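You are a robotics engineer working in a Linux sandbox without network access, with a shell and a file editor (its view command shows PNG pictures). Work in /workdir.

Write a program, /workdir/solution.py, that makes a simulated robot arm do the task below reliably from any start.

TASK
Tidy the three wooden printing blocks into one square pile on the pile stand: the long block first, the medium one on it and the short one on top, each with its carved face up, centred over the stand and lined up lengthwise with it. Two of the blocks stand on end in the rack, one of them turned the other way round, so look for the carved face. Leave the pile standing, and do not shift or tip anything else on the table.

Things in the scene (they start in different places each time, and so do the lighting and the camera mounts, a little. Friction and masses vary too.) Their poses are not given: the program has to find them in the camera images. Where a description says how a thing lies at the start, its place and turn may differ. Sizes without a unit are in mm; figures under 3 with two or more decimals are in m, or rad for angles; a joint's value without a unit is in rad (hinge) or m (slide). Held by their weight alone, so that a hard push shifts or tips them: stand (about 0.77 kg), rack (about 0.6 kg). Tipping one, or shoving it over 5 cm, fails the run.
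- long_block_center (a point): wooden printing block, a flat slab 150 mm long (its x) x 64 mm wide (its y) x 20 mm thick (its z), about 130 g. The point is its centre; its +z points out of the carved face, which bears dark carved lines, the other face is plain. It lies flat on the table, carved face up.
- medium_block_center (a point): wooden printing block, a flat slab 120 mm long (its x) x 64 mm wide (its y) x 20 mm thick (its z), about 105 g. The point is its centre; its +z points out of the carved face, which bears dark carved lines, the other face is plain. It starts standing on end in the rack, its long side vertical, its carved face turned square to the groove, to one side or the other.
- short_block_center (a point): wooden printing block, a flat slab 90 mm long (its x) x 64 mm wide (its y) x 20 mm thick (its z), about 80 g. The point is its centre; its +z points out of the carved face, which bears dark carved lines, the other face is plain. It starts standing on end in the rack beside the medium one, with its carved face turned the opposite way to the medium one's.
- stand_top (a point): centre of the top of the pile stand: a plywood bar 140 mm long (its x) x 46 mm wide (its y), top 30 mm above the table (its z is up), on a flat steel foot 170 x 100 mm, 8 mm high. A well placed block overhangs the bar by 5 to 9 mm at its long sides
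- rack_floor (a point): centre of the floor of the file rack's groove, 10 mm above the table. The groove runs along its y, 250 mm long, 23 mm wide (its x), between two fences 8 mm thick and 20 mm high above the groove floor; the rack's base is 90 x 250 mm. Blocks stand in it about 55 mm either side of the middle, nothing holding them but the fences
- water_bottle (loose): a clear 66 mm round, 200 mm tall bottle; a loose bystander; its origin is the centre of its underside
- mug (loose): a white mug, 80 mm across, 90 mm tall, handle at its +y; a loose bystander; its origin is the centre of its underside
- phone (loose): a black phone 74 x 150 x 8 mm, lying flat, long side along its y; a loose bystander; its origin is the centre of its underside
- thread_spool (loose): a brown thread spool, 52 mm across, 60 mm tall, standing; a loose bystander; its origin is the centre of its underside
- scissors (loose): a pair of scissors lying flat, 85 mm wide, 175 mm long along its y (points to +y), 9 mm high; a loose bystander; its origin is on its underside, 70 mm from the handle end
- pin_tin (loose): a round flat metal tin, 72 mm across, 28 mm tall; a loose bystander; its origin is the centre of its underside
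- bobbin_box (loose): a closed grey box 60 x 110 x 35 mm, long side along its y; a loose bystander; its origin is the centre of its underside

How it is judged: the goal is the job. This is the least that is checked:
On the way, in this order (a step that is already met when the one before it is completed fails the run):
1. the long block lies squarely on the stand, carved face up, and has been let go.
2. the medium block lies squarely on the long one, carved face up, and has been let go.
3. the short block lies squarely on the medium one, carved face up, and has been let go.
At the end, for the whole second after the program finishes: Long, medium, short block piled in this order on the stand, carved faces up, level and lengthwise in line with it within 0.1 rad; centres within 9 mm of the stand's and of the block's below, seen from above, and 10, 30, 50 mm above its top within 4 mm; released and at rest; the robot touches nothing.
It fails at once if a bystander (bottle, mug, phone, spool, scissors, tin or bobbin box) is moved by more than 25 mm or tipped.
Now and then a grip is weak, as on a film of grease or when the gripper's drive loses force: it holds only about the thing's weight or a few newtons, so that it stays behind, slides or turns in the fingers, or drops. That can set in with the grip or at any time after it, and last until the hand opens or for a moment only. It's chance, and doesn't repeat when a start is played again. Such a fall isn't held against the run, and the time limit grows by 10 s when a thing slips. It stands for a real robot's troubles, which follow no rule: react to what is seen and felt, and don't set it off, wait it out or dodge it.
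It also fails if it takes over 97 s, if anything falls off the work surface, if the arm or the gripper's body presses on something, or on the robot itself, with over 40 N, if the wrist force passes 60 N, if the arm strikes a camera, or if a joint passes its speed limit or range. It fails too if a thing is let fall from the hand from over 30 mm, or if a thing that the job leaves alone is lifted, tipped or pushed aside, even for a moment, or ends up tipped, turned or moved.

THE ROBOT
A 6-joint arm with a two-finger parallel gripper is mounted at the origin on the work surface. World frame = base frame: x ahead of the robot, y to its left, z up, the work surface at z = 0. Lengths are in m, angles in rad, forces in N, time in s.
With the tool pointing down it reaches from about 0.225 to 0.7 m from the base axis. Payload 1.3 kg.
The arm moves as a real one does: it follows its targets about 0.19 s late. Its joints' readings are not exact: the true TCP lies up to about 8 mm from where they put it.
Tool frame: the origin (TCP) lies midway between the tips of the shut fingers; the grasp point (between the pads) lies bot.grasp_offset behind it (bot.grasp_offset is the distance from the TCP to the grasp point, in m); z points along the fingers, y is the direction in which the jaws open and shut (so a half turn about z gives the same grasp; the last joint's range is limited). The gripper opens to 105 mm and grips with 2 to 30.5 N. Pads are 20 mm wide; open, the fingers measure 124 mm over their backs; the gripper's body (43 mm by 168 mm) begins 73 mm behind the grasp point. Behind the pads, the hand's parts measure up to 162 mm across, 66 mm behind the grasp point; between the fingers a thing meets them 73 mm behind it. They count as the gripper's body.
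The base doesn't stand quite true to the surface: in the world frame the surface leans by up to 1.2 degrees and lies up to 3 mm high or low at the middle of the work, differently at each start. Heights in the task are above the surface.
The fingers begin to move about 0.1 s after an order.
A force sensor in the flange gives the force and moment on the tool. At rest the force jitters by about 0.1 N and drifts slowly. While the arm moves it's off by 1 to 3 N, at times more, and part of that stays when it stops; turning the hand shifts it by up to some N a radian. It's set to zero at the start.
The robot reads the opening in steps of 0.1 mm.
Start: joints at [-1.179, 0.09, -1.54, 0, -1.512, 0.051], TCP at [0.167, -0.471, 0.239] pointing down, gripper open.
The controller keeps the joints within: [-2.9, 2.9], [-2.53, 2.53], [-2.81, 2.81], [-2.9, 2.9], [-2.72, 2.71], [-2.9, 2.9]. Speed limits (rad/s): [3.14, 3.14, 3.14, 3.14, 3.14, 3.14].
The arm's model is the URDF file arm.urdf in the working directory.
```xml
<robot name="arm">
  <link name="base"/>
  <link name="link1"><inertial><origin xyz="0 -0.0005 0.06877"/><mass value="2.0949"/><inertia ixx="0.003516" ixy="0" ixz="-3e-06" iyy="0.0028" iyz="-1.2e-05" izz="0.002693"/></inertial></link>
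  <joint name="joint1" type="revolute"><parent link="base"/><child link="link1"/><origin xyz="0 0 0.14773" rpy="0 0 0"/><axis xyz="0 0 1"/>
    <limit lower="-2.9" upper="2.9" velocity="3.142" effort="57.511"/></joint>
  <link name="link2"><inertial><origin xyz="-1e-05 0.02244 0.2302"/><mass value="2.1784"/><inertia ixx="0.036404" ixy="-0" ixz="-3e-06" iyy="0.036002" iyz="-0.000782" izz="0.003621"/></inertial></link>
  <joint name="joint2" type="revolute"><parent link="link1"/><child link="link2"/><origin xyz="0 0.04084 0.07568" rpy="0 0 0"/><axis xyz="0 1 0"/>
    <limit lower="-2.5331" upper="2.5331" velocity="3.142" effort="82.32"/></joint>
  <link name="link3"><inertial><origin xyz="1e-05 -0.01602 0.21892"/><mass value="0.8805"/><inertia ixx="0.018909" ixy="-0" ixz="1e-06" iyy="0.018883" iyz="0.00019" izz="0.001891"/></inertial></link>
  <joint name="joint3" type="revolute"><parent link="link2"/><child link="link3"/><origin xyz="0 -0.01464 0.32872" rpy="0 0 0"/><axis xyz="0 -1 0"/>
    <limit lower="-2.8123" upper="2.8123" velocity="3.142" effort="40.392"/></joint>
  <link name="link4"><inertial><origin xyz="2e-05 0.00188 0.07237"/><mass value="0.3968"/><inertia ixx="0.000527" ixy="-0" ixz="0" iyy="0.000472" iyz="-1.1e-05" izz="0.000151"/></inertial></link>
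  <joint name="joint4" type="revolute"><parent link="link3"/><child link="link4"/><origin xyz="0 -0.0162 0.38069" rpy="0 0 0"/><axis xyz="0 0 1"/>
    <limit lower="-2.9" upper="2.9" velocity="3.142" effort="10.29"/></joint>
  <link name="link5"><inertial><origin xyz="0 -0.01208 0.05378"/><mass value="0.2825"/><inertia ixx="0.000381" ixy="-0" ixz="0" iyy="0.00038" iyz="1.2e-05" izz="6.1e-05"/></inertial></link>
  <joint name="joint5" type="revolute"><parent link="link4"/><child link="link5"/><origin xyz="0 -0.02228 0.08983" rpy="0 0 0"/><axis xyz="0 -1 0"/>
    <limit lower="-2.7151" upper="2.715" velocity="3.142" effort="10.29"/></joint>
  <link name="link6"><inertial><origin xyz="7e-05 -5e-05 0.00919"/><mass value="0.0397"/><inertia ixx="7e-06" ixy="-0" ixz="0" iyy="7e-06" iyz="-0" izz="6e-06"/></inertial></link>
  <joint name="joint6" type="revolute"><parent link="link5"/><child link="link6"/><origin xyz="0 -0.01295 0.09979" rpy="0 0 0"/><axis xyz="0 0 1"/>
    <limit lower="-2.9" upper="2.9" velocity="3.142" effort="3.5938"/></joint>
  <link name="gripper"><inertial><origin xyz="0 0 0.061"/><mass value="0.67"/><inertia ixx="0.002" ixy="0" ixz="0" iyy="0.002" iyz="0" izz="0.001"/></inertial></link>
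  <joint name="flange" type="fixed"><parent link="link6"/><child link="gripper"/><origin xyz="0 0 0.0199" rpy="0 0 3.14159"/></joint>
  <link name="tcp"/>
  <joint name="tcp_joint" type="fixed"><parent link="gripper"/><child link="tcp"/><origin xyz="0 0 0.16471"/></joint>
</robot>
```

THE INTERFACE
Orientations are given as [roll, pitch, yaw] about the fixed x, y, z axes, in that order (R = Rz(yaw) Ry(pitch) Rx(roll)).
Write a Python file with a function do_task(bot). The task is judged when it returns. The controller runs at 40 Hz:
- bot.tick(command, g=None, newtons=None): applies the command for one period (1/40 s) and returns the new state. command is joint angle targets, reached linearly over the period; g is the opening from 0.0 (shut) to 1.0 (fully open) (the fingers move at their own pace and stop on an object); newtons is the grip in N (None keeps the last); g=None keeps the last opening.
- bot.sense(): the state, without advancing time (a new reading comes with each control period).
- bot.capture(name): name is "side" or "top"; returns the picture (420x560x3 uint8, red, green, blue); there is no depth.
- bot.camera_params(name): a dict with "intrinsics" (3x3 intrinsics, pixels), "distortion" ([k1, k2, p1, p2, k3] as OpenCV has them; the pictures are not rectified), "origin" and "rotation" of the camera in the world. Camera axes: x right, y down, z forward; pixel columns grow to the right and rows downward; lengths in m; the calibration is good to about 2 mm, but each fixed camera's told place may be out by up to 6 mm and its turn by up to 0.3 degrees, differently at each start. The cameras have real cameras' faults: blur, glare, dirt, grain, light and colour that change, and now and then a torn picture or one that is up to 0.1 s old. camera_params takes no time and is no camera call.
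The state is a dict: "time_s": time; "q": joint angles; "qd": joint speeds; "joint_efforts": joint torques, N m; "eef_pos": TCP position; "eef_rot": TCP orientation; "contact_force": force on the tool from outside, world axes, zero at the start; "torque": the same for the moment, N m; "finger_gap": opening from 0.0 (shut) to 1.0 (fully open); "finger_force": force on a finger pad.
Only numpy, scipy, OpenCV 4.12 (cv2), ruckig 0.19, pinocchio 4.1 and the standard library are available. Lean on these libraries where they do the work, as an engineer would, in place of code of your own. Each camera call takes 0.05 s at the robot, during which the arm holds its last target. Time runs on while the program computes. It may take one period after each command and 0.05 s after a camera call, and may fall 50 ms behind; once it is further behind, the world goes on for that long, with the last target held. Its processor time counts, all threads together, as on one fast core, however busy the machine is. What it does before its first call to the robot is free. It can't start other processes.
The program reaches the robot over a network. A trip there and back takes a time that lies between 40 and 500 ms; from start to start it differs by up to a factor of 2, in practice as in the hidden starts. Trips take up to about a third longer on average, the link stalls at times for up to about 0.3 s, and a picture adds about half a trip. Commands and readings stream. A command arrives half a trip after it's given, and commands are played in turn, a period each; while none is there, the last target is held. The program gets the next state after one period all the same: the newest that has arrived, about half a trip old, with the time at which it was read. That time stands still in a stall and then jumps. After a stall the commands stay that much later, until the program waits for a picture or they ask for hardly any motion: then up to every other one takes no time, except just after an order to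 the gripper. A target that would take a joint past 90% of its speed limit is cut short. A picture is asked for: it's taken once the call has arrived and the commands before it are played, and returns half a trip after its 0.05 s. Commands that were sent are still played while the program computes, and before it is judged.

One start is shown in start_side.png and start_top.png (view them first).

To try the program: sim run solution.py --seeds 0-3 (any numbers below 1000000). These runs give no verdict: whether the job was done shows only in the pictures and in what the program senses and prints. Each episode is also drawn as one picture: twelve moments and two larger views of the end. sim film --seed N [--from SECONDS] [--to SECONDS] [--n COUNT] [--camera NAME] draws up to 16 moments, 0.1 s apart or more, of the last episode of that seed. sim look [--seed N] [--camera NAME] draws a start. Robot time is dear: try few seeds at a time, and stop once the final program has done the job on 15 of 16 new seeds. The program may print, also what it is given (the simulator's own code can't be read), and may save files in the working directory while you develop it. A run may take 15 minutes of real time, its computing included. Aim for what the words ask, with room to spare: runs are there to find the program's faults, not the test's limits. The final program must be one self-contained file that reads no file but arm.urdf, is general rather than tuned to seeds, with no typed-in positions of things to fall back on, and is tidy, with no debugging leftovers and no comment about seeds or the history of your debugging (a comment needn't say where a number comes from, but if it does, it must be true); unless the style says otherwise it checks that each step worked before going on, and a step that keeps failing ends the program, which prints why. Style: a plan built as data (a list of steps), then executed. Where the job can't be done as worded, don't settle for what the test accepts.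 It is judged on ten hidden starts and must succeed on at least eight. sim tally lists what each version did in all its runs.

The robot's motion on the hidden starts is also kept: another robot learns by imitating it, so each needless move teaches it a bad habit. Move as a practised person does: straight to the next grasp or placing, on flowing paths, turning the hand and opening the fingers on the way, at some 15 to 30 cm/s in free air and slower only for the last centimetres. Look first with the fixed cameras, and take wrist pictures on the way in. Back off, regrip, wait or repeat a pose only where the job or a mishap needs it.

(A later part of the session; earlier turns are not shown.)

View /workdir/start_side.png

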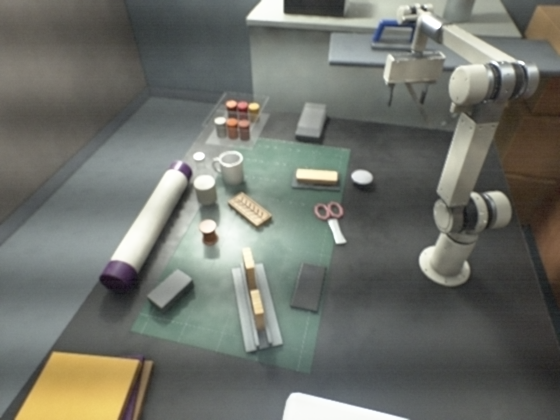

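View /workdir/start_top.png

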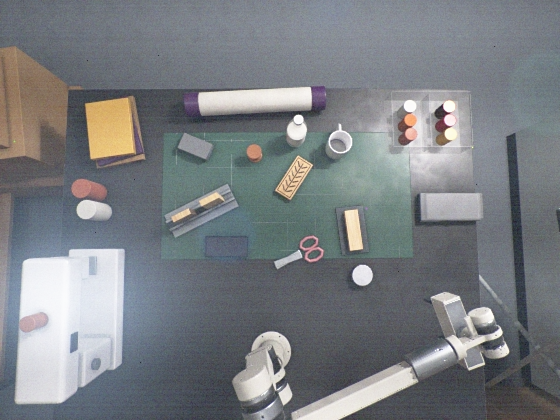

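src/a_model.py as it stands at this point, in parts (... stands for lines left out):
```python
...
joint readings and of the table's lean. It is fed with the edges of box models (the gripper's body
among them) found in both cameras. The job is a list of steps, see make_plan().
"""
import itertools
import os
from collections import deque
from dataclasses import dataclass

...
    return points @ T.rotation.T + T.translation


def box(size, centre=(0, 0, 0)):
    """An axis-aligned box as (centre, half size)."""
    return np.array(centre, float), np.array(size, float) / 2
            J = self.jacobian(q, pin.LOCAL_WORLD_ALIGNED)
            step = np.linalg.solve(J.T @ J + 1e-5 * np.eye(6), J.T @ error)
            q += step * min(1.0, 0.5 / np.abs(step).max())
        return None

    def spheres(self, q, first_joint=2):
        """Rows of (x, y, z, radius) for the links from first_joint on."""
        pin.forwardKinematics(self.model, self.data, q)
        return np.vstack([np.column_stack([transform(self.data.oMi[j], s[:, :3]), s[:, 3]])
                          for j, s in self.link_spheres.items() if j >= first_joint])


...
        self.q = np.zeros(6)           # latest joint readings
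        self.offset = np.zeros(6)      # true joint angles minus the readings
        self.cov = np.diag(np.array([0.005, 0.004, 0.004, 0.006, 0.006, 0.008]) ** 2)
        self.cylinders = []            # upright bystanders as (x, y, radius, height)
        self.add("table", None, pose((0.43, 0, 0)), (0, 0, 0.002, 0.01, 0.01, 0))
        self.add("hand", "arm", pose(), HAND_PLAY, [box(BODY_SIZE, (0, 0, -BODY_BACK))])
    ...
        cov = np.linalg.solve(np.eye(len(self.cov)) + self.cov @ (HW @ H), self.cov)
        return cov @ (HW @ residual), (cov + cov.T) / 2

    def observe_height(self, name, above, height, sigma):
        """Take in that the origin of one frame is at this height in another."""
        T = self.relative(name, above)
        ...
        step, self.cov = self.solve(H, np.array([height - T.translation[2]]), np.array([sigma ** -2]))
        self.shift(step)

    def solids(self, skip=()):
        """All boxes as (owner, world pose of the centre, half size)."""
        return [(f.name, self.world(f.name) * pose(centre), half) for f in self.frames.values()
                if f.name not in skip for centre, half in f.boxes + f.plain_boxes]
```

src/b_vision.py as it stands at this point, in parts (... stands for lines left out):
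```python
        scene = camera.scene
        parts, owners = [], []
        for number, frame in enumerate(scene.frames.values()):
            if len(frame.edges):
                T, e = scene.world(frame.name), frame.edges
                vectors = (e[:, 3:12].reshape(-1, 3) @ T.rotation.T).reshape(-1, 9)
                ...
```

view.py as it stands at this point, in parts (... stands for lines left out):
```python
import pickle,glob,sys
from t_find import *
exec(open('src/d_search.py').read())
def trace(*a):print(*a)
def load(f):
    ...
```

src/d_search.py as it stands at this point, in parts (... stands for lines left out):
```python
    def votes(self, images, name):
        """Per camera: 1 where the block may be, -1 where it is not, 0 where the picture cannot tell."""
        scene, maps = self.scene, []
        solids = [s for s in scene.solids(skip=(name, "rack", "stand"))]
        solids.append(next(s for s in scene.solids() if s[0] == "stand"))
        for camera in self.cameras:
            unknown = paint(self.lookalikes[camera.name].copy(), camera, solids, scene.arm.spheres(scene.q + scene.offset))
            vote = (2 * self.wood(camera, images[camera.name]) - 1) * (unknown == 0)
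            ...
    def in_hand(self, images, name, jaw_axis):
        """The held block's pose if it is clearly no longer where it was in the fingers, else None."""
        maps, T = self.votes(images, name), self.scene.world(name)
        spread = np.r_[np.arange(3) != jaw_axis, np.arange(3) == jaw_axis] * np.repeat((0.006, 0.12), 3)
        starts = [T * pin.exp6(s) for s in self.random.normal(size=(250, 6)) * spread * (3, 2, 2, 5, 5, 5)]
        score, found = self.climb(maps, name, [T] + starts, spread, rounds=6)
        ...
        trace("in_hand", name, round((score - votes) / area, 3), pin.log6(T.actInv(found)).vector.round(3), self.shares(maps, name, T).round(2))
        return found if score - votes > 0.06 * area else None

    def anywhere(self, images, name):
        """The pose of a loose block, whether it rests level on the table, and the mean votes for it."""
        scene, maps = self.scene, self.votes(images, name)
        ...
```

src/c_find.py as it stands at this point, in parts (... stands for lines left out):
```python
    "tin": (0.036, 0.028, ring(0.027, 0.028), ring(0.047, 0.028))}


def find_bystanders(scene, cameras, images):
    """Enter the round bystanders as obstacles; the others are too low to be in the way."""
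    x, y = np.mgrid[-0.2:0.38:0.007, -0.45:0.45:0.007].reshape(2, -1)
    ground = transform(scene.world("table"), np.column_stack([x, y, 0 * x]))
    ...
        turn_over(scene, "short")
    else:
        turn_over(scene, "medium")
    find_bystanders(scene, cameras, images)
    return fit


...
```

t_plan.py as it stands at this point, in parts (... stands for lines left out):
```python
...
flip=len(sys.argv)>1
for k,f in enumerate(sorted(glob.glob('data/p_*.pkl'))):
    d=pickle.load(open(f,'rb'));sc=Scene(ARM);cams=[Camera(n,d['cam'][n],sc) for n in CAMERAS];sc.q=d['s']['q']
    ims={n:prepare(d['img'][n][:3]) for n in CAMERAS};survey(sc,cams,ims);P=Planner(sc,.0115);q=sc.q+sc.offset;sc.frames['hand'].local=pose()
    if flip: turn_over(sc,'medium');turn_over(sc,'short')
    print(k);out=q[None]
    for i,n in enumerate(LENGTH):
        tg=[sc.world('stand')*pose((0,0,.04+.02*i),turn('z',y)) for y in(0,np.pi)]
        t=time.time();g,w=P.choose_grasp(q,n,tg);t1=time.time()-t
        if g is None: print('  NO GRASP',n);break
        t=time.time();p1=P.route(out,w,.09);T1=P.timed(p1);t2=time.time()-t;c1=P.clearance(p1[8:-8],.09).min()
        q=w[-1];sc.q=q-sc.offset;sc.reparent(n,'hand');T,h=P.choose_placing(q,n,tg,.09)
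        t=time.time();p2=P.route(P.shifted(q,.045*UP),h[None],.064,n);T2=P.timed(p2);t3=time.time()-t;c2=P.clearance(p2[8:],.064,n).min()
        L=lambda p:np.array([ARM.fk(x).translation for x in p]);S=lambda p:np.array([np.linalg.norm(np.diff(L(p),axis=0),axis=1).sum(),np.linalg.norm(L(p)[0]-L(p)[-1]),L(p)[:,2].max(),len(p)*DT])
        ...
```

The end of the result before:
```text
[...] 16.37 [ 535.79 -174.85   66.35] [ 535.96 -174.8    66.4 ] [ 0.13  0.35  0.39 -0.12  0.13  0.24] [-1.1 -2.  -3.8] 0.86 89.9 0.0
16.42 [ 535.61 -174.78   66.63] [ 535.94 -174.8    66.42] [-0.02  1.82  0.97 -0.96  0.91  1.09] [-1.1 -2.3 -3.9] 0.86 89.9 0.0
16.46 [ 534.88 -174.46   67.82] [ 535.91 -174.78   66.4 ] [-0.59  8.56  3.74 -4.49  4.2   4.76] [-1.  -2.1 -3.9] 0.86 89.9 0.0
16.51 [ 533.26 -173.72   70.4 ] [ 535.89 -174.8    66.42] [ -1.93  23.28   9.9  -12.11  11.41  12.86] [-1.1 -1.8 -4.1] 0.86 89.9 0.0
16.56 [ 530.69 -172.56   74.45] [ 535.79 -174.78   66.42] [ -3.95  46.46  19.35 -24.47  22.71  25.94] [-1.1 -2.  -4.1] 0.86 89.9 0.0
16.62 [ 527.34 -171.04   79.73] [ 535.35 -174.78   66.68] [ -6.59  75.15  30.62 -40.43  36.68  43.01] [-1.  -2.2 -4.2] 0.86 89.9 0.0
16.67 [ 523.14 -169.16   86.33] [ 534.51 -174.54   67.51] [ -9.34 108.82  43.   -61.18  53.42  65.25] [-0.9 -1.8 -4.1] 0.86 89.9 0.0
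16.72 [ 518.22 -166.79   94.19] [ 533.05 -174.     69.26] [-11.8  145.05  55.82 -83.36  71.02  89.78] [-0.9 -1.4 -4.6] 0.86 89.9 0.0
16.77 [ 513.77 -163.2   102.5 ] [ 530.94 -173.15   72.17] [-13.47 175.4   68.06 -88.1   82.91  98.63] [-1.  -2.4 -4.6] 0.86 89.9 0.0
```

```bash
cd /workdir; export OMP_NUM_THREADS=1; python3 - <<'E'
def sub(s,a,b,n=1):
    assert a in s,a
    return s.replace(a,b)
def cut(s,a,b,new):
    i=s.index(a);j=s.index(b,i) if b else len(s);return s[:i]+new+s[j:]
s=open('src/a_model.py').read()
s=sub(s,"        self.cylinders = []  ","        self.lost = set()              # blocks whose whereabouts are unknown\n        self.cylinders = []  ")
s=sub(s,"if f.name not in skip for","if f.name not in skip and f.name not in self.lost for")
s=sub(s,"for f in self.frames.values()\n                if f.name not in skip and f.name not in self.lost for centre, half in f.boxes + f.plain_boxes]","for f in self.frames.values()\n                if f.name not in skip and f.name not in self.lost for centre, half in f.boxes + f.plain_boxes]")
s=cut(s,"    def observe_height","    def solids","")
s=sub(s,"    def spheres(self, q, first_joint=2):","    def spheres(self, q):").replace("for the links from first_joint on.","for the links, from the shoulder outwards.").replace(" if j >= first_joint]","]")
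open('src/a_model.py','w').write(s)
s=open('src/b_vision.py').read()
s=sub(s,"            if len(frame.edges):","            if len(frame.edges) and frame.name not in scene.lost:")
open('src/b_vision.py','w').write(s)

s=open('src/d_search.py').read()
s=sub(s,"""        solids = [s for s in scene.solids(skip=(name, "rack", "stand"))]
        solids.append(next(s for s in scene.solids() if s[0] == "stand"))
""","""        bar = next(s for s in scene.solids() if s[0] == "stand")
        solids = scene.solids(skip=(name, "rack", "stand")) + [bar]
""")
s=sub(s,"        spread = np.r_[np.arange(3) != jaw_axis, np.arange(3) == jaw_axis] * np.repeat((0.006, 0.12), 3)","        spread = on_axis(jaw_axis, (0, 0.006), (0.12, 0))")
s=cut(s,"    def anywhere",None,'''    def anywhere(self, images, name, guesses):
        """Search the table for a loose block; guesses are (support, pose, spread) of likely places.

        Returns what it rests level on (None if it leans), its pose and the mean votes for it.
        """
        scene, maps = self.scene, self.votes(images, name)
        table, half = scene.world("table"), block_boxes(name)[0][1]
        x, y = np.mgrid[-0.3:0.4:0.005, -0.55:0.55:0.005]
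        plan = self.cameras[0].colours(maps[0], transform(table, np.dstack([x, y, 0 * x + 0.03])))
        at = np.unravel_index(cv2.GaussianBlur(np.maximum(plan, 0), (0, 0), 3).argmax(), plan.shape)

        def sunk(positions, rotations):
            lowest = transform(table.inverse(), positions)[:, 2] - np.abs(table.rotation[:, 2] @ rotations) @ half
            return 1e4 * np.maximum(-lowest, 0)

        found = []
        for support, T, spread in guesses:
            starts = [T] + [T * pin.exp6(s) for s in self.random.normal(size=(100, 6)) * spread * 2]
            score, T = self.climb(maps, name, starts, spread, rounds=6)
            found.append((1.06 * score, support, T))
        for up, upright in ((2, np.eye(3)), (0, turn("y", -np.pi / 2)), (1, turn("x", np.pi / 2))):
            starts = [table * pose((x[at] + dx, y[at] + dy, half[up]), turn("z", yaw) @ upright)
                      for dx, dy, yaw in self.random.normal(size=(200, 3)) * (0.02, 0.02, 2)]
            score, T = self.climb(maps, name, starts, on_axis(up, (0, 0.012), (0.2, 0)), rounds=7)
            found.append((score, "table", T))
            jumps = self.random.normal(size=(200, 6)) * np.repeat((0.008, 0.35), 3)
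            starts = [pose(UP * z) * T * pin.exp6(jump) for jump, z in zip(jumps, np.linspace(0, 0.07, 200))]
            score, T = self.climb(maps, name, starts, np.repeat((0.007, 0.15), 3), rounds=12, cost=sunk)
            found.append((0.95 * score, None, T))
        trace("anywhere", [(round(f[0]), f[1]) for f in found])
        _, support, T = max(found, key=lambda f: f[0])
        return support, T, self.shares(maps, name, T)


def face_pattern(camera, image, name):
    """Of the block's broad face that a camera sees: its side (+1 for +z), its ripple, its area in pixels."""
    scene, half = camera.scene, LENGTH[name] / 2
    T = scene.world(name)
    x, y = np.mgrid[-half + 0.012:half - 0.012:0.002, -0.02:0.0201:0.002]
    side = int(np.sign(T.actInv(camera.origin)[2]))
    points = transform(T, np.dstack([x, y, 0 * x + side * THICK / 2]))
    seen = camera.sees(points.reshape(-1, 3), scene.solids(), scene.arm.spheres(scene.q + scene.offset))
    seen = cv2.erode(seen.reshape(x.shape).astype(np.uint8), np.ones((5, 5), np.uint8)) > 0
    if not seen.any():
        return side, 0.0, 0.0
    area = cv2.contourArea(camera.project(points[[0, 0, -1, -1], [0, -1, -1, 0]]).astype(np.float32)) * seen.mean()
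    values = camera.colours(image[..., :2].mean(2), points)
    ripple = values - cv2.GaussianBlur(values, (0, 0), 3, borderType=cv2.BORDER_REFLECT)
    return side, np.percentile(np.abs(ripple[seen]), 70) / values[seen].mean(), area
''')
open('src/d_search.py','w').write(s)

s=open('src/e_plan.py').read()
s=sub(s,"def clearance(self, path, gap, held=None):","def clearance(self, path, gap, held=None, ignore=None):")
s=sub(s,'skip=("hand", held))','skip=("hand", held, ignore))')
s=sub(s,"self.allowed(q, 0.1) and abs(q[4]) > 0.1","self.allowed(q, 0.15) and abs(q[4]) > 0.12")
s=sub(s,"not self.allowed(step[1], 0.12):","step[1, 2] < -2.7:")
s=cut(s,"    @staticmethod\n    def effort","    def grasps",'''    @staticmethod
    def awkwardness(q):
        """A price, in seconds, for a straight wrist and for a stretched or tightly folded elbow."""
        return 6 * max(0.4 - abs(q[4]), 0) + 3 * max(q[2] + 0.75, 0) + 4 * max(-2.55 - q[2], 0)

    def effort(self, q_from, q_to):
        """Roughly the time of a move, plus the price of the posture at its end."""
        times = np.abs(q_to - q_from) / JOINT_SPEED
        return times.max() + 0.3 * times.sum() + self.awkwardness(q_to)

''')
s=sub(s,'''    def grasps(self, name):
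        """Grasps at the block's centre, with the fingertips kept short of its far face."""''','''    def grasps(self, name, along):
        """Grasps this far along the block from its centre, the fingertips kept short of its far face."""''')
s=sub(s,"tip = -self.grasp_offset * sin * axes[0] +","tip = (along - self.grasp_offset * sin) * axes[0] +")
s=cut(s,"    def placings","    def route",'''    def placings(self, q, in_block, targets):
        """(effort, joint position, block pose) for each way to hold the block in one of the target poses."""
        for target in targets:
            T = target * in_block
            if T.rotation[2, 2] < -0.25:
                # A hand that comes from beyond the block hides it from the top camera.
                from_beyond = max(-T.rotation[:2, 2] @ T.translation[:2] / np.linalg.norm(T.translation[:2]), 0)
                for end in self.solutions(T):
                    yield self.effort(q, end) + 1.2 * from_beyond, end, target

    def hover_over(self, q, name, gap):
        """The joint position above q from which the block can be lowered and let go, or None."""
        above = self.shifted(q, HOVER * UP)
        if above is not None and np.abs(above[:, 4]).min() > 0.12:
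            if self.clearance(above[::5], gap, ignore=name).min() > 0.001:
                return above[-1]
        return None

    def choose_grasps(self, q, name, targets):
        """The easiest few (grasp, way in) from which the block can be brought to one of the targets."""
        T, chosen = self.scene.world(name), []
        for along in (0, 0.02, -0.02):
            options = []
            for grasp in self.grasps(name, along):
                if any((target * grasp.in_block).rotation[2, 2] < -0.3 for target in targets):
                    for q_grasp in self.solutions(T * grasp.in_block):
                        ends = sorted(self.placings(q_grasp, grasp.in_block, targets), key=lambda o: o[0])
                        if ends:
                            options.append((grasp.cost + self.effort(q, q_grasp), grasp, q_grasp, ends))
            for cost, grasp, q_grasp, ends in sorted(options, key=lambda o: o[0] + o[3][0][0]):
                gap = grasp.width + JAW_MARGIN
                if self.clearance([q_grasp], gap)[0] < 0.001 or self.shifted(q_grasp, LIFT * UP) is None:
                    continue
                way = self.way_out(q_grasp, gap)
                for effort, q_place, _ in ends if way is not None else ():
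                    hover = self.hover_over(q_place, name, gap)
                    if hover is not None:
                        cost += effort + self.awkwardness(hover) + self.awkwardness(way[-1])
                        chosen.append((cost, grasp, way[::-1]))
                        break
                if len(chosen) == 5:
                    break
            if chosen:
                break
        return [option[1:] for option in sorted(chosen, key=lambda o: o[0])]

    def choose_placings(self, q, name, targets, gap):
        """The easiest few (target, joint position that hovers over it) for the held block."""
        chosen = []
        options = self.placings(q, self.scene.relative("hand", name), targets)
        for effort, end, target in sorted(options, key=lambda o: o[0]):
            hover = self.hover_over(end, name, gap)
            if hover is not None:
                chosen.append((effort + self.awkwardness(hover), target, hover))
            if len(chosen) == 3:
                break
        return [option[1:] for option in sorted(chosen, key=lambda o: o[0])]

    def withdrawal(self, q, gap, rise):
        """Out from around a block, if need be, and on upwards."""
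        way = self.way_out(q, gap) if self.clearance([q], 0.0)[0] < 0.013 else None
        way = q[None] if way is None else way
        start, u = self.arm.fk(way[-1]).translation, np.linspace(0, 1, 11)[:, None]
        step = start - self.arm.fk(way[max(len(way) - 2, 0)]).translation
        points = start + (2 * u - u * u) * 2 * step + u * u * rise * UP
        return np.vstack([way[:-1], self.through(points, np.tile(way[-1], (len(u), 1)))])

''')
s=sub(s,'''            path = self.through(points, guess)
            if path is None:
                continue
''','''            path = self.through(points, guess)
            path[-1] = guess[-1]
            if not all(self.allowed(q) for q in path):
                continue
''')
s=sub(s,'''            raise TaskError("no clear path")
''','''            return None
''').replace("clear of everything.\"\"\"","or None if there is no room.\"\"\"")
s=sub(s,"for i in range(1, len(path) - 1):","for i in range(1, len(path)):")
s=sub(s,"""            if not self.allowed(q):
                return None
        return path

    def timed""","""            np.clip(q, 0.04 - self.arm.limit, self.arm.limit - 0.04, out=q)
        return path

    def timed""")
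s=sub(s,"STRAIGHT_ELBOW = ","LIFT = 0.045                                             # a block is lifted straight up this far\nSTRAIGHT_ELBOW = ")
s=sub(s,"            if not all(self.allowed(q) for q in path):\n                continue\n","            if np.abs(np.diff(path, axis=0)).max() > 0.5:\n                continue\n")
open('src/e_plan.py','w').write(s)

s=open('src/a_model.py').read()
s=sub(s,"def box(size",'''def align(rotation, axis, direction):
    """The nearest rotation that has this axis along the direction or against it."""
    column = rotation[:, axis].copy()
    direction = np.array(direction, float) * np.sign(column @ direction)
    return pin.Quaternion.FromTwoVectors(column, direction).matrix() @ rotation


def on_axis(axis, shift, spin):
    """Six values for a frame's axes, from pairs (on the given axis, on the two others)."""
    return [pair[int(k != axis)] for pair in (shift, spin) for k in range(3)]


def box(size''')
open('src/a_model.py','w').write(s)

s=open('src/f_job.py').read()
s=s.replace("TOUCH_FORCE = 2.5","TOUCH_FORCE = 1.6").replace("CREEP_SPEED = 0.012","CREEP_SPEED = 0.009")
s=sub(s,"else 2 * TOUCH_FORCE","else 3 * TOUCH_FORCE").replace("readings[max(i - 2, 0)]","readings[max(i - 3, 0)]")
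s=cut(s,"class Job:",None,'''class Job:
    def __init__(self, bot, arm):
        self.scene = Scene(arm)
        self.robot = Robot(bot, self.scene)
        self.cameras = [Camera(name, bot.camera_params(name), self.scene) for name in CAMERAS]
        self.planner = Planner(self.scene, bot.grasp_offset)
        self.finder = self.floor = self.carved_ripple = None
        self.held = self.grasp = None
        self.taken_from = {}           # block: (support, pose in it) when it was last picked

    def run(self):
        self.start()
        plan, picks, mishaps = deque(self.make_plan()), Counter(), 0
        while plan:
            step = plan.popleft()
            self.say(step)
            picks[step.block] += step.action == "pick"
            if picks[step.block] > MAX_PICKS:
                raise TaskError(f"the {step.block} block is still not in place after {MAX_PICKS} picks")
            try:
                plan.extendleft(reversed(getattr(self, step.action)(step) or []))
            except Mishap as mishap:
                self.say(mishap)
                mishaps += 1
                if mishaps > MAX_MISHAPS:
                    raise TaskError(f"too many mishaps, the last being that {mishap}") from None
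                plan = deque([Step("recover")])

    def make_plan(self):
        """The steps that lead from the present scene to the finished pile."""
        todo = list(itertools.dropwhile(self.is_piled, LENGTH))
        in_the_way = [name for name in todo[:0:-1] if name != self.held and self.is_over_stand(name)]
        steps = []
        if self.held == next(iter(todo), "") and not in_the_way:
            steps.append(Step("place", todo.pop(0)))
        elif self.held:
            steps.append(Step("place", self.held, "flat"))
        for name in in_the_way:
            steps += [Step("pick", name, "flat"), Step("place", name, "flat")]
        for name in todo:
            steps += [Step("pick", name), Step("place", name)]
        return steps + [Step("finish")]

    def say(self, text):
        print(f"[{self.robot.state['time_s']:5.1f} s] {text}")

    # Looking

    def pictures(self, count=1):
        shots = [[self.robot.capture(name) for name in CAMERAS] for _ in range(count)]
        keep("look", self, shots)
        return {name: prepare(series) for name, series in zip(CAMERAS, zip(*shots))}

    def start(self):
        for _ in range(3):
            scene = copy.deepcopy(self.scene.frames), self.scene.cov, self.scene.offset
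            images = self.pictures(3)
            fit = survey(self.scene, self.cameras, images)
            trace("survey", {k: round(float(v), 2) for k, v in fit.items()}, DBG)
            if min(fit.values()) >= GOOD_FIT:
                break
            self.scene.frames, self.scene.cov, self.scene.offset = scene
        else:
            raise TaskError(f"cannot make out the {min(fit, key=fit.get)} in the pictures")
        find_bystanders(self.scene, self.cameras, images)
        self.finder = WoodFinder(self.scene, self.cameras, images)
        self.floor = free_floor(self.scene, self.cameras[0], images["top"])
        self.carved_ripple = {c.name: face_pattern(c, images[c.name], "long")[1] for c in self.cameras}

    def look(self, images, skip=()):
        """Update the scene from new pictures; returns how well each thing fits them."""
        names = [name for name in ("hand", "stand", "rack", *LENGTH) if name not in (*skip, *self.scene.lost)]
        for name in ("stand", "rack"):
            self.scene.loosen(name, (0.0004, 0.0004, 0, 0, 0, 0.003))
        fit = track(self.scene, self.cameras, images, names)
        trace("look", {k: round(float(v), 2) for k, v in fit.items()}, "play", (pin.log6(self.scene.frames["hand"].local).vector * 1e3).round(1))
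        return fit

    def carved_side(self, camera, image, name):
        """+1 if the block's +z is the carved face, -1 if its -z is, 0 if this camera cannot tell."""
        side, ripple, area = face_pattern(camera, image, name)
        trace("face", camera.name, side, ripple, self.carved_ripple[camera.name], area)
        if area < 50:
            return 0
        return side if ripple > 0.42 * self.carved_ripple[camera.name] else -side

    # Where blocks belong

    @staticmethod
    def level_of(name):
        return STAND_TOP + THICK * (list(LENGTH).index(name) + 0.5)

    def is_over_stand(self, name):
        x, y, z = self.scene.relative(name, "stand").translation
        return abs(x) < 0.11 and abs(y) < 0.06 and z > 0.02

    def is_piled(self, name):
        if name == self.held or name in self.scene.lost:
            return False
        below = ["stand", *LENGTH][list(LENGTH).index(name)]
        T, under = self.scene.relative(name, "stand"), self.scene.relative(below, "stand")
        off_centre = max(np.linalg.norm(T.translation[:2]), np.linalg.norm((T.translation - under.translation)[:2]))
        return (off_centre < 0.0065 and abs(T.translation[2] - self.level_of(name)) < 0.004
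                and abs(T.rotation[1, 0]) < 0.07 and T.rotation[2, 2] > 0.995)

    def targets(self, name, goal):
        """World poses that the block may be set down in."""
        scene = self.scene
        if goal == "pile":
            return [scene.world("stand") * pose(self.level_of(name) * UP, turn("z", yaw)) for yaw in (0, np.pi)]
        table = scene.world("table")
        spot = free_spot(scene, self.floor, name)
        radial = np.arctan2(*table.act(spot)[1::-1])
        if goal == "flat":
            ups, height = [np.eye(3), turn("x", np.pi)], THICK / 2
        else:
            ups, height = [turn("y", -np.pi / 2), turn("y", np.pi / 2)], LENGTH[name] / 2
        return [table * pose(spot + height * UP, turn("z", radial + yaw) @ up) for up in ups for yaw in (0, np.pi)]

    # Steps; each returns the further steps that must follow it at once.

    def travel(self, lead_in, lift=0.0, opening=None):
        """Move along one flowing path; returns False, without moving, if there is none."""
        robot, planner = self.robot, self.planner
        gap = max(robot.gap, opening or 0)
        lead_out = planner.shifted(robot.q, lift * UP) if lift else None
        if not self.held and planner.clearance([robot.q], 0.0)[0] < 0.013:
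            lead_out = planner.way_out(robot.q, robot.gap)
        if lead_out is None:
            lead_out = robot.q[None]
        path = planner.route(lead_out, lead_in, gap, self.held)
        if path is None:
            return False
        targets = planner.timed(path, start_speed=0.08 if len(lead_out) > 1 else 0.15,
                                end_speed=0.06 if len(lead_in) > 1 else 0.12)
        self.scene.reset("hand", pose(), HAND_PLAY)
        robot.follow(targets, opening, tolerance=0.002 if self.held else 0.003)
        return True

    def pick(self, step):
        name, robot, scene = step.block, self.robot, self.scene
        options = (option for goal in (step.goal, "on end", "flat")
                   for option in self.planner.choose_grasps(robot.q, name, self.targets(name, goal)))
        self.taken_from[name] = scene.frames[name].parent, scene.frames[name].local
        for self.grasp, way_in in options:
            trace("grasp", self.grasp.in_block.rotation[:, 2].round(2), way_in[-1].round(2))
            if self.travel(way_in, opening=self.grasp.width + JAW_MARGIN):
                break
        else:
            raise TaskError(f"there is no way to take hold of the {name} block")

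        # The pictures are taken while the fingers shut.
        robot.order_fingers(0.0)
        self.look(self.pictures(), skip=[name])
        robot.wait_for_fingers()
        trace("grip", round(robot.gap * 1e3, 1), robot.state["finger_force"], robot.push().round(1))
        if abs(robot.gap - self.grasp.width) > 0.005:
            scene.lost.add(name)
            raise Mishap(f"the fingers did not close on the {name} block's sides")
        if robot.state["finger_force"] < 0.3 * GRIP_FORCE:
            self.say("the grip is weak, gripping anew")
            for opening in (self.grasp.width + 0.012, 0.0):
                robot.order_fingers(opening)
                robot.wait_for_fingers()

        # The pads have centred the block and squared it with the jaws.
        self.held, robot.held_width = name, self.grasp.width
        scene.reparent(name, "hand")
        jaw, local = self.grasp.jaw_axis, scene.frames[name].local
        scene.reset(name, pose(local.translation * (1, 0, 1), align(local.rotation, jaw, (0, 1, 0))),
                    on_axis(jaw, (0.0003, None), (None, 0.003)))

    def place(self, step):
        name, robot = step.block, self.robot
        for attempt in range(3):
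            options = ((goal, *option) for goal in (step.goal, "on end", "flat") for option in
                       self.planner.choose_placings(robot.q, name, self.targets(name, goal), self.grasp.width + JAW_MARGIN))
            low = self.planner.clearance([robot.q], robot.gap, name)[0] < 0.015
            for goal, target, hover in options:
                trace("hover", goal, hover.round(2))
                if self.travel(hover[None], lift=LIFT if low else 0.0):
                    break
            else:
                raise TaskError(f"there is no way to set the {name} block down as it is held")
            shifted, wrong_face = self.measure_held_block(goal == "pile")
            if not wrong_face and (not shifted or attempt == 2):
                break
        else:
            raise Mishap(f"the {name} block's carved face cannot be made out")

        target = min(self.targets(name, goal), key=lambda T: np.linalg.norm(pin.log3(T.rotation.T @ target.rotation)))
        self.lower(target)
        self.release(goal)
        return [] if goal == step.goal else [Step("pick", name, step.goal), step]

    def measure_held_block(self, check_face):
        """Returns whether the block has shifted much in the fingers, and whether it shows its plain face."""
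        scene, name, jaw = self.scene, self.held, self.grasp.jaw_axis
        before = scene.frames[name].local
        images = self.pictures()
        if self.robot.lost_block():
            raise Mishap("the block has left the fingers")
        slipped = self.finder.in_hand(images, name, jaw)
        if slipped is not None:
            scene.frames[name].local = scene.world("hand").actInv(slipped)
        scene.loosen(name, on_axis(jaw, (0, 0.0015 if slipped is None else 0.003), (0.04, 0)))
        self.look(images)
        moved = pin.log6(before.actInv(scene.frames[name].local))
        trace("moved", moved.vector.round(4))
        shifted = np.linalg.norm(moved.linear) > 0.015 or np.linalg.norm(moved.angular) > 0.2
        if shifted:
            self.say(f"the {name} block has shifted in the fingers")
        wrong_face = check_face and not shifted and self.carved_side(self.cameras[0], images["top"], name) < 0
        if wrong_face:
            self.say(f"the {name} block shows its plain face")
            turn_over(scene, name)
        return shifted, wrong_face

    def lower(self, target):
        """Bring the held block down to just over the target, then creep on until it lands."""
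        robot, scene, planner, name = self.robot, self.scene, self.planner, self.held
        tool = target * scene.relative("arm", name)
        fast = planner.line(robot.q, pose(0.0025 * UP) * tool, 8)
        slow = None if fast is None else planner.line(fast[-1], pose(-0.005 * UP) * tool, 2)
        if slow is None:
            raise Mishap("the way down is out of reach")
        descent = planner.timed(fast, start_speed=0.12, end_speed=0.025)
        creep = np.linspace(0, 1, int(0.0075 / CREEP_SPEED / DT))[:, None] * (slow[-1] - slow[0])
        targets = np.vstack([descent, np.tile(descent[-1], (len(creep) - 6, 1))])
        targets[-len(creep):] += creep
        felt = robot.touch_down(targets, len(descent) + 4)
        height = (scene.world(name).translation - target.translation)[2]
        trace("landed", felt, round(height * 1e3, 1), pin.log6(target.actInv(scene.world(name))).vector.round(4))
        if height > 0.012:
            raise Mishap(f"the {name} block met something on its way down")

    def release(self, goal):
        robot, scene, name = self.robot, self.scene, self.held
        self.held = robot.held_width = None
        robot.order_fingers(self.grasp.width + JAW_MARGIN)
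        self.rest(name, "stand" if goal == "pile" else "table", 0.0015)
        robot.wait_for_fingers()
        images = self.pictures()
        fit = self.look(images)
        trace("put", scene.relative(name, "stand").translation.round(4), scene.relative(name, "stand").rotation[1, 0].round(3))
        if not self.is_there(images, name, fit) or (goal == "pile" and not self.is_piled(name)):
            raise Mishap(f"the {name} block does not lie as it should")

    def rest(self, name, support, sigma):
        """Take a block to rest level on the table, in the rack's groove or in the pile on the stand."""
        scene = self.scene
        scene.reparent(name, support)
        local = scene.frames[name].local
        up = np.abs(local.rotation[2]).argmax()
        floor = {"table": 0.0, "rack": RACK_FLOOR, "stand": STAND_TOP}[support]
        height = floor + block_boxes(name)[0][1][up]
        if support == "stand":
            height += THICK * max(round((local.translation[2] - height) / THICK), 0)
        scene.reset(name, pose((*local.translation[:2], height), align(local.rotation, up, UP)),
                    on_axis(up, (0.0003, None), (None, 0.003)))
        scene.loosen(name, on_axis(up, (0, sigma), (15 * sigma, 0)))

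    def is_there(self, images, name, fit):
        """Whether the pictures show a block where it is thought to be."""
        shares = self.finder.shares(self.finder.votes(images, name), name, self.scene.world(name))
        trace("there", name, shares.round(2), fit[name])
        return shares.min() > -0.12 and (fit[name] >= GOOD_FIT or shares.min() > 0.3)

    def withdraw(self, rise):
        path = self.planner.withdrawal(self.robot.q, self.robot.gap, rise)
        self.robot.follow(self.planner.timed(path, start_speed=0.08, end_speed=0.12), tolerance=0.003)

    def finish(self, _):
        if self.planner.clearance([self.robot.q], 0.0)[0] < 0.03:
            self.withdraw(0.06)
        images = self.pictures()
        fit = self.look(images)
        for name in LENGTH:
            trace("final", name, self.scene.relative(name, "stand").translation.round(4), self.scene.relative(name, "stand").rotation[1, 0].round(3))
        for name in LENGTH:
            if not (self.is_piled(name) and self.is_there(images, name, fit)):
                raise Mishap(f"the {name} block does not lie as it should")

    # After a mishap

    def recover(self, _):
        """Free the hand, find out where everything is now, and plan the rest of the job anew."""
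        robot, scene = self.robot, self.scene
        if self.held and robot.lost_block():
            scene.reparent(self.held, "table")
            scene.lost.add(self.held)
            self.held = robot.held_width = None
            robot.wait_for_fingers()
            if robot.gap > 0.008 and robot.state["finger_force"] > 1:
                self.set_down_blindly()
        if not self.held and robot.gap < WIDTH + 0.01:
            cramped = self.planner.clearance([robot.q], robot.gap)[0] < 0.03 or robot.gap > 0.008
            robot.order_fingers(WIDTH + JAW_MARGIN)
            if cramped:
                robot.wait_for_fingers()
        if not self.find_blocks(clear_view=False):
            if not self.held:
                self.clear_the_view()
            if not self.find_blocks(clear_view=True):
                raise Mishap(f"the {' and the '.join(sorted(scene.lost))} block cannot be found")
        return self.make_plan()

    def set_down_blindly(self):
        """The fingers hold a block askew: lower it onto whatever is below before letting go."""
        robot, planner = self.robot, self.planner
        path = [robot.q]
        while planner.clearance(path[-1:], robot.gap)[0] > 0.015:
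            step = planner.shifted(path[-1], -0.008 * UP)
            if step is None:
                break
            path.append(step[-1])
        if len(path) > 1:
            robot.touch_down(np.linspace(path[0], path[-1], 8 * len(path)), 0)

    def clear_the_view(self):
        """Draw the hand up and back towards the base, out of both cameras' way."""
        robot, planner = self.robot, self.planner
        hand = self.scene.world("hand")
        azimuth = np.arctan2(*hand.translation[1::-1])
        tool = turn("z", azimuth) @ turn("x", np.pi)
        views = [q for flip in (0, np.pi) for q in
                 planner.solutions(pose(turn("z", azimuth) @ (0.27, 0, 0.2), tool @ turn("z", flip)))]
        view = min(views, key=lambda q: planner.effort(robot.q, q))
        if np.abs(view - robot.q).max() > 0.05 and not self.travel(view[None]):
            self.withdraw(0.12)

    def find_blocks(self, clear_view):
        """Check every loose block against new pictures and search for the missing ones."""
        scene = self.scene
        images = self.pictures(2 if clear_view else 1)
        loose = [name for name in LENGTH if name != self.held]
        scene.loosen("stand", (0.002, 0.002, 0, 0, 0, 0.02))
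        scene.loosen("rack", (0.002, 0.002, 0, 0, 0, 0.02))
        for name in loose:
            scene.loosen(name, on_axis(np.abs(scene.world(name).rotation[2]).argmax(), (0, 0.002), (0.03, 0)))
        fit = self.look(images)
        scene.lost |= {name for name in loose if name not in scene.lost and not self.is_there(images, name, fit)}
        for name in loose:
            if name in scene.lost and not self.find_block(images, name, clear_view):
                return False
        return True

    def find_block(self, images, name, clear_view):
        scene, frame = self.scene, self.scene.frames[name]
        piled = sum(other != name and other not in scene.lost and scene.frames[other].parent == "stand" for other in LENGTH)
        guesses = [("stand", scene.world("stand") * pose((STAND_TOP + THICK * (piled + 0.5)) * UP),
                    np.array(on_axis(2, (0, 0.008), (0.12, 0))))]
        support, local = self.taken_from.get(name, (frame.parent, frame.local))
        if support == "rack":
            guesses.append((support, scene.world(support) * local, np.array((0, 0.005, 0.0005, 0.01, 0, 0))))
        support, T, shares = self.finder.anywhere(images, name, guesses)
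        trace("found", name, support, T.translation.round(3), T.rotation[2].round(2), shares.round(2))
        if shares.min() < -0.05 or shares.max() < (0.05 if support == "stand" else 0.3):
            return False
        if not clear_view and support not in ("rack", "stand") and shares.min() < 0.4:
            return False

        scene.lost.remove(name)
        frame.parent = support or "table"
        scene.reset(name, scene.world(frame.parent).actInv(T), (0.003,) * 3 + (0.06,) * 3)
        if support:
            self.rest(name, support, 0.001)
        fit = self.look(images)
        side = 1 if support == "rack" else self.carved_side(self.cameras[0], images["top"], name)
        if side == 0 and (clear_view or abs(T.rotation[2, 2]) < 0.7):
            side = self.carved_side(self.cameras[1], images["side"], name) or 1
        if side == 0 or not (clear_view or fit[name] >= GOOD_FIT):
            scene.lost.add(name)
            return False
        if side < 0:
            turn_over(scene, name)
        trace("now", name, scene.world(name).translation.round(3), scene.world(name).rotation[2].round(2))
        return True


'''+s[s.index("def free_floor"):])
s=sub(s,'''    action: str            # "pick", "place" or "finish"''','''    action: str            # "pick", "place", "finish" or "recover"''')
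s=sub(s,'''at a free spot on the table
''','''at a free spot on the table

    def __str__(self):
        return f"{self.action} the {self.block} block ({self.goal})" if self.block else self.action
''')
s=sub(s,"@dataclass\nclass Step","MAX_PICKS, MAX_MISHAPS = 6, 7\nGOOD_FIT = 0.35        # share of a thing's edges that must be found in the pictures\n\n\n@dataclass\nclass Step")
open('src/f_job.py','w').write(s)
s=open('src/a_model.py').read()
s=s.replace("import itertools","import copy\nimport itertools").replace("import deque","import Counter, deque")
open('src/a_model.py','w').write(s)
s=open('src/c_find.py').read()
s=sub(s,"    find_bystanders(scene, cameras, images)\n    return fit","    return fit")
open('src/c_find.py','w').write(s)

s=open('t_plan.py').read()
s=s.replace("survey(sc,cams,ims);","survey(sc,cams,ims);find_bystanders(sc,cams,ims);").replace("g,w=P.choose_grasp(q,n,tg)","g,w=P.choose_grasps(q,n,tg)[0]").replace("P.choose_placing(q,n,tg,.09)","P.choose_placings(q,n,tg,.09)[0]")
s+="    print('   w',S(P.timed(P.withdrawal(q,.09,.06))))\n"
open('t_plan.py','w').write(s)
E
python3 t_plan.py; python3 t_plan.py flip | grep -v ' l '| cut -c1-8,82-
```

```text
0
   l 0 [-0.55  0.48 -1.6   0.01 -1.07 -0.3 ] [-0.28  0.36 -1.59  0.01 -1.2   0.16] [0.43 0.41 0.24 2.1 ] [0.21 0.17 0.08 1.35] [4.15 4.  ] [0.05 0.01 0.02]
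   m 70 [ 0.28  0.73 -1.15 -0.06 -1.6  -0.2 ] [-0.15 -0.04 -2.42  0.58  0.51 -0.41] [0.46 0.29 0.17 2.27] [0.35 0.3  0.12 2.02] [1.87 3.34] [0.09 0.02 0.01]
   s 65 [ 0.42  0.08 -2.04  0.06 -0.58 -0.1 ] [-0.18 -0.16 -2.37  0.87  0.3   2.41] [0.51 0.39 0.15 2.43] [0.44 0.4  0.12 2.18] [2.64 3.52] [0.05 0.06 0.01]
   w [0.12 0.11 0.19 0.98]
1
   l 0 [-0.58  0.51 -1.55 -0.01 -1.09 -0.58] [-0.23  0.36 -1.58 -0.   -1.21  0.11] [0.42 0.4  0.24 2.05] [0.25 0.21 0.08 1.53] [4.14 2.49] [0.05 0.01 0.01]
   m 70 [ 0.23  0.57 -1.38 -0.06 -1.54 -0.17] [-0.14 -0.06 -2.43  0.41  0.48 -0.3 ] [0.39 0.23 0.16 2.05] [0.28 0.23 0.12 1.9 ] [1.87 3.1 ] [0.05 0.02 0.01]
   s 45 [ 0.42 -0.27 -2.46 -0.03 -0.18  0.03] [-0.17 -0.23 -2.32 -0.41 -0.31 -2.63] [0.68 0.34 0.29 3.18] [0.38 0.33 0.13 2.08] [0.39 2.1 ] [0.08 0.1  0.01]
   w [0.13 0.12 0.19 1.03]
2
   l 0 [-0.57  0.79 -1.14  0.01 -1.21  0.3 ] [-0.06  0.33 -1.62  0.01 -1.19  0.14] [0.48 0.46 0.24 2.27] [0.38 0.34 0.08 1.98] [4.18 3.65] [0.04 0.01 0.01]
   m 70 [ 0.43  0.68 -1.2   0.11 -1.58  0.3 ] [ 0.05 -0.07 -2.45  0.5   0.51 -0.35] [0.45 0.3  0.17 2.23] [0.43 0.3  0.2  2.2 ] [1.87 3.16] [0.06 0.02 0.08]
   s 65 [ 0.35  0.04 -2.11 -0.18 -0.58  0.38] [ 0.02 -0.19 -2.41  0.77  0.29  2.49] [0.32 0.19 0.13 1.85] [0.25 0.21 0.12 1.75] [2.55 3.24] [0.05 0.01 0.01]
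   w [0.12 0.11 0.19 0.98]
3
   l 0 [-0.57  0.59 -1.44  0.01 -1.11 -0.07] [-0.14  0.42 -1.5   0.   -1.21 -0.26] [0.44 0.43 0.24 2.15] [0.31 0.26 0.08 1.73] [4.18 2.57] [0.04 0.01 0.01]
   m 70 [ 0.29  0.81 -1.02 -0.02 -1.65 -0.04] [-0.36  0.09 -2.38 -0.77  0.67  0.48] [0.42 0.25 0.17 2.12] [0.3  0.25 0.12 2.1 ] [1.87 3.46] [0.06 0.02 0.01]
   s 60 [ 0.52  0.17 -1.99 -0.22 -0.46  0.36] [-0.41 -0.04 -2.2   1.59 -0.45  1.27] [0.47 0.36 0.12 2.3 ] [0.41 0.36 0.12 2.08] [2.28 3.51] [0.05 0.01 0.01]
   w [0.12 0.12 0.19 0.98]
4
   l 0 [-0.62  0.54 -1.5  -0.01 -1.1   0.48] [-0.14  0.61 -1.24 -0.01 -1.29  0.29] [0.41 0.39 0.24 2.02] [0.56 0.31 0.23 2.58] [4.12 1.97] [0.04 0.01 0.11]
   m 70 [ 0.45  0.99 -0.75  0.06 -1.75  0.19] [ 0.01  0.22 -2.11  0.86  0.54 -0.64] [0.55 0.39 0.16 2.62] [0.52 0.39 0.21 2.43] [1.86 1.99] [0.03 0.05 0.11]
   s 65 [ 0.32  0.31 -1.79 -0.06 -0.62  0.1 ] [-0.12  0.14 -2.19 -2.38 -0.41 -0.6 ] [0.39 0.28 0.13 2.05] [0.34 0.29 0.14 1.93] [2.55 2.74] [0.06 0.01 0.02]
   w [0.12 0.11 0.19 0.98]
5
   l 0 [-0.06  0.41 -1.69  0.01 -1.05  0.96] [-0.6   0.47 -1.45  0.01 -1.23 -0.34] [0.63 0.6  0.24 2.8 ] [0.36 0.31 0.08 1.88] [4.19 4.  ] [0.07 0.01 0.01]
   m 70 [ 0.27  0.92 -0.85  0.01 -1.71 -0.  ] [-0.96  0.15 -2.19  1.96 -0.72 -2.35] [0.67 0.52 0.17 3.03] [0.57 0.52 0.12 2.62] [1.87 2.58] [0.04 0.02 0.01]
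   s 55 [ 0.5   0.23 -1.96 -0.35 -0.37 -2.62] [-0.85  0.02 -2.09  1.26 -0.5  -1.58] [0.7  0.61 0.12 3.15] [0.66 0.61 0.12 2.95] [2.61 3.51] [0.05 0.01 0.01]
   w [0.12 0.12 0.19 0.98]
6
   l 0 [-0.04  0.33 -1.78  0.01 -1.02  0.15] [-0.48  0.51 -1.39  0.01 -1.24 -0.2 ] [0.62 0.6  0.24 2.8 ] [0.31 0.27 0.08 1.73] [4.19 3.96] [0.06 0.01 0.02]
   m 70 [ 0.24  0.87 -0.93  0.03 -1.69  0.06] [-0.63  0.15 -2.31 -0.6   0.61  0.4 ] [0.59 0.44 0.17 2.75] [0.49 0.44 0.13 2.4 ] [1.87 2.94] [0.07 0.02 0.01]
   s 60 [ 0.5   0.25 -1.9  -0.33 -0.5   0.57] [-0.7   0.03 -2.13  1.65 -0.36  1.28] [0.64 0.54 0.12 2.93] [0.59 0.55 0.12 2.73] [2.26 3.5 ] [0.08 0.01 0.01]
   w [0.12 0.12 0.19 0.98]
7
   l 0 [-0.62  0.6  -1.42 -0.01 -1.13  0.29] [-0.12  0.25 -1.72 -0.   -1.18  0.14] [0.42 0.4  0.24 2.05] [0.35 0.3  0.08 1.85] [4.13 3.87] [0.06 0.01 0.01]
   m 70 [ 0.36  0.82 -1.02 -0.03 -1.66 -0.09] [ 0.   -0.19 -2.54  0.56  0.48 -0.42] [0.44 0.27 0.16 2.23] [0.33 0.28 0.12 2.05] [1.87 3.2 ] [0.07 0.02 0.01]
   s 55 [ 0.57  0.12 -2.08 -0.2  -0.35  0.29] [-0.16  1.02 -0.79  0.11 -2.3   0.13] [0.57 0.37 0.22 2.7 ] [0.42 0.37 0.12 2.1 ] [0.12 2.97] [0.1  0.16 0.01]
   w [0.12 0.12 0.2  0.98]
8
   l 0 [-0.5   0.59 -1.43 -0.   -1.12 -0.01] [-0.14  0.22 -1.75 -0.   -1.17  0.16] [0.47 0.45 0.24 2.25] [0.28 0.23 0.08 1.6 ] [4.14 4.  ] [0.06 0.01 0.01]
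   m 70 [ 0.26  0.52 -1.45  0.   -1.53  0.01] [-0.01 -0.22 -2.56  0.62  0.48 -0.46] [0.37 0.2  0.16 1.95] [0.26 0.21 0.12 1.9 ] [1.85 2.92] [0.08 0.02 0.01]
   s 35 [ 0.58 -0.17 -2.45  1.3   0.27 -1.1 ] [-0.07 -0.25 -2.25 -0.25 -0.56 -2.75] [0.68 0.31 0.3  3.25] [0.36 0.32 0.12 2.05] [0.23 2.04] [0.08 0.13 0.01]
   w [0.12 0.11 0.19 0.98]
9
   l 0 [-0.12  0.44 -1.65 -0.01 -1.06  0.12] [-0.61  0.38 -1.55 -0.01 -1.21 -0.65] [0.6  0.58 0.24 2.73] [0.32 0.28 0.08 1.78] [4.12 4.  ] [0.05 0.01 0.01]
   m 50 [ 0.36  0.87 -1.03  0.2  -1.92  0.3 ] [-0.96  0.1  -1.99  1.07 -0.82 -1.69] [0.66 0.55 0.13 3.  ] [0.66 0.55 0.2  2.9 ] [2.22 2.02] [0.04 0.02 0.08]
   s 65 [ 0.33 -0.09 -2.23 -0.21 -0.6  -2.71] [-1.07  0.14 -2.06  1.43 -0.96 -2.05] [0.57 0.45 0.13 2.68] [0.5  0.45 0.12 2.38] [2.51 3.54] [0.05 0.01 0.02]
   w [0.12 0.11 0.19 0.98]
10
   l 0 [-0.2   0.31 -1.82  0.   -1.02  0.21] [-0.64  0.63 -1.22 -0.   -1.3  -0.71] [0.55 0.52 0.24 2.53] [0.34 0.29 0.08 1.83] [4.14 4.  ] [0.04 0.01 0.01]
   m 70 [ 0.38  0.71 -1.18  0.09 -1.6   0.23] [-1.07  0.45 -1.79  1.54 -1.01 -2.15] [0.75 0.62 0.15 3.33] [0.72 0.62 0.2  3.12] [1.87 1.98] [0.05 0.01 0.08]
   s 70 [ 0.25  0.12 -1.98 -0.05 -0.7   0.15] [-1.06  0.41 -1.79  1.52 -1.01  1.04] [0.63 0.51 0.13 2.9 ] [0.56 0.51 0.12 2.6 ] [2.32 3.54] [0.05 0.01 0.01]
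   w [0.12 0.11 0.19 0.98]
11
   l 0 [-0.65  0.37 -1.73 -0.   -1.03  0.54] [-0.12  0.35 -1.6  -0.   -1.19  0.32] [0.38 0.36 0.24 1.9 ] [0.34 0.29 0.08 1.83] [4.15 2.42] [0.05 0.01 0.01]
   m 70 [ 0.45  0.83 -0.99  0.02 -1.66  0.07] [ 0.09 -0.01 -2.36  0.95  0.61 -0.66] [0.5  0.34 0.16 2.4 ] [0.46 0.34 0.2  2.33] [1.87 3.39] [0.05 0.02 0.08]
   s 60 [ 0.24  0.2  -1.93  0.14 -0.49 -0.25] [-0.05 -0.15 -2.43 -2.01 -0.37 -0.91] [0.33 0.24 0.12 1.83] [0.3  0.25 0.14 1.8 ] [2.37 2.95] [0.05 0.01 0.02]
   w [0.12 0.11 0.19 0.98]
0
   m 35 3] [0.4  0.29 0.14 2.05] [0.34 0.29 0.13 1.85] [2.39 2.53] [0.05 0.01 0.01]
   s 70 9] [0.51 0.39 0.13 2.5 ] [0.44 0.4  0.12 2.2 ] [2.3  3.07] [0.05 0.01 0.01]
   w [0.
1
   m 35 9] [0.34 0.23 0.14 1.93] [0.28 0.23 0.13 1.62] [2.4  2.12] [0.05 0.01 0.01]
   s 70 7] [0.46 0.34 0.13 2.3 ] [0.39 0.35 0.12 2.05] [2.31 2.88] [0.05 0.01 0.01]
   w [0.
2
   m 35 7] [0.44 0.3  0.16 2.2 ] [0.43 0.3  0.2  2.1 ] [2.47 3.64] [0.05 0.02 0.08]
   s 70 2] [0.32 0.19 0.13 1.88] [0.25 0.21 0.12 1.85] [2.19 2.18] [0.05 0.01 0.01]
   w [0.
3
   m 60 5] [0.35 0.25 0.13 1.9 ] [0.3  0.25 0.12 1.68] [2.11 3.17] [0.04 0.01 0.01]
   s 70 4] [0.49 0.36 0.13 2.43] [0.41 0.37 0.12 2.2 ] [2.33 3.38] [0.05 0.01 0.01]
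   w [0.
4
   m 65 9] [0.52 0.39 0.15 2.48] [0.51 0.39 0.2  2.38] [2.01 2.3 ] [0.05 0.02 0.08]
   s 70 2] [0.41 0.28 0.13 2.55] [0.34 0.29 0.12 2.08] [2.33 2.69] [0.03 0.01 0.01]
   w [0.
5
   m 60 9] [0.6  0.51 0.13 2.78] [0.56 0.51 0.12 2.62] [2.14 3.44] [0.05 0.01 0.01]
   s 70 4] [0.74 0.61 0.13 3.3 ] [0.66 0.62 0.12 3.  ] [2.3  3.55] [0.04 0.01 0.01]
   w [0.
6
   m 60 3] [0.53 0.43 0.13 2.53] [0.49 0.44 0.13 2.35] [2.07 3.43] [0.05 0.01 0.01]
   s 70 6] [0.67 0.54 0.13 3.05] [0.6  0.55 0.12 2.75] [2.31 3.54] [0.04 0.01 0.01]
   w [0.
7
   m 60 5] [0.36 0.27 0.13 1.93] [0.32 0.27 0.12 1.85] [2.16 3.44] [0.09 0.01 0.01]
   s 70 2] [0.5  0.37 0.13 2.62] [0.42 0.38 0.12 2.18] [2.32 3.03] [0.05 0.01 0.01]
   w [0.
8
   m 65 5] [0.37 0.2  0.17 1.93] [0.26 0.21 0.12 1.88] [2.13 3.34] [0.07 0.03 0.01]
   s 70 8] [0.46 0.31 0.16 2.35] [0.37 0.32 0.12 2.  ] [1.47 2.78] [0.05 0.12 0.01]
   w [0.
9
   m 70 1] [0.68 0.55 0.15 3.05] [0.66 0.55 0.2  2.93] [1.87 1.72] [0.05 0.01 0.09]
   s 40 4] [0.57 0.45 0.12 2.7 ] [0.5  0.45 0.12 2.38] [2.35 2.9 ] [0.04 0.01 0.01]
   w [0.
10
   m 70 9] [0.74 0.62 0.15 3.28] [0.72 0.62 0.2  3.15] [1.87 1.89] [0.05 0.01 0.09]
   s 70  ] [0.64 0.51 0.13 2.95] [0.56 0.52 0.12 2.6 ] [2.31 3.14] [0.04 0.01 0.01]
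   w [0.
11
   m 60 8] [0.43 0.33 0.12 2.18] [0.42 0.34 0.14 2.08] [2.08 3.25] [0.05 0.01 0.06]
   s 70 6] [0.38 0.24 0.13 2.53] [0.29 0.25 0.12 2.05] [2.33 2.85] [0.04 0.01 0.01]
   w [0.
```

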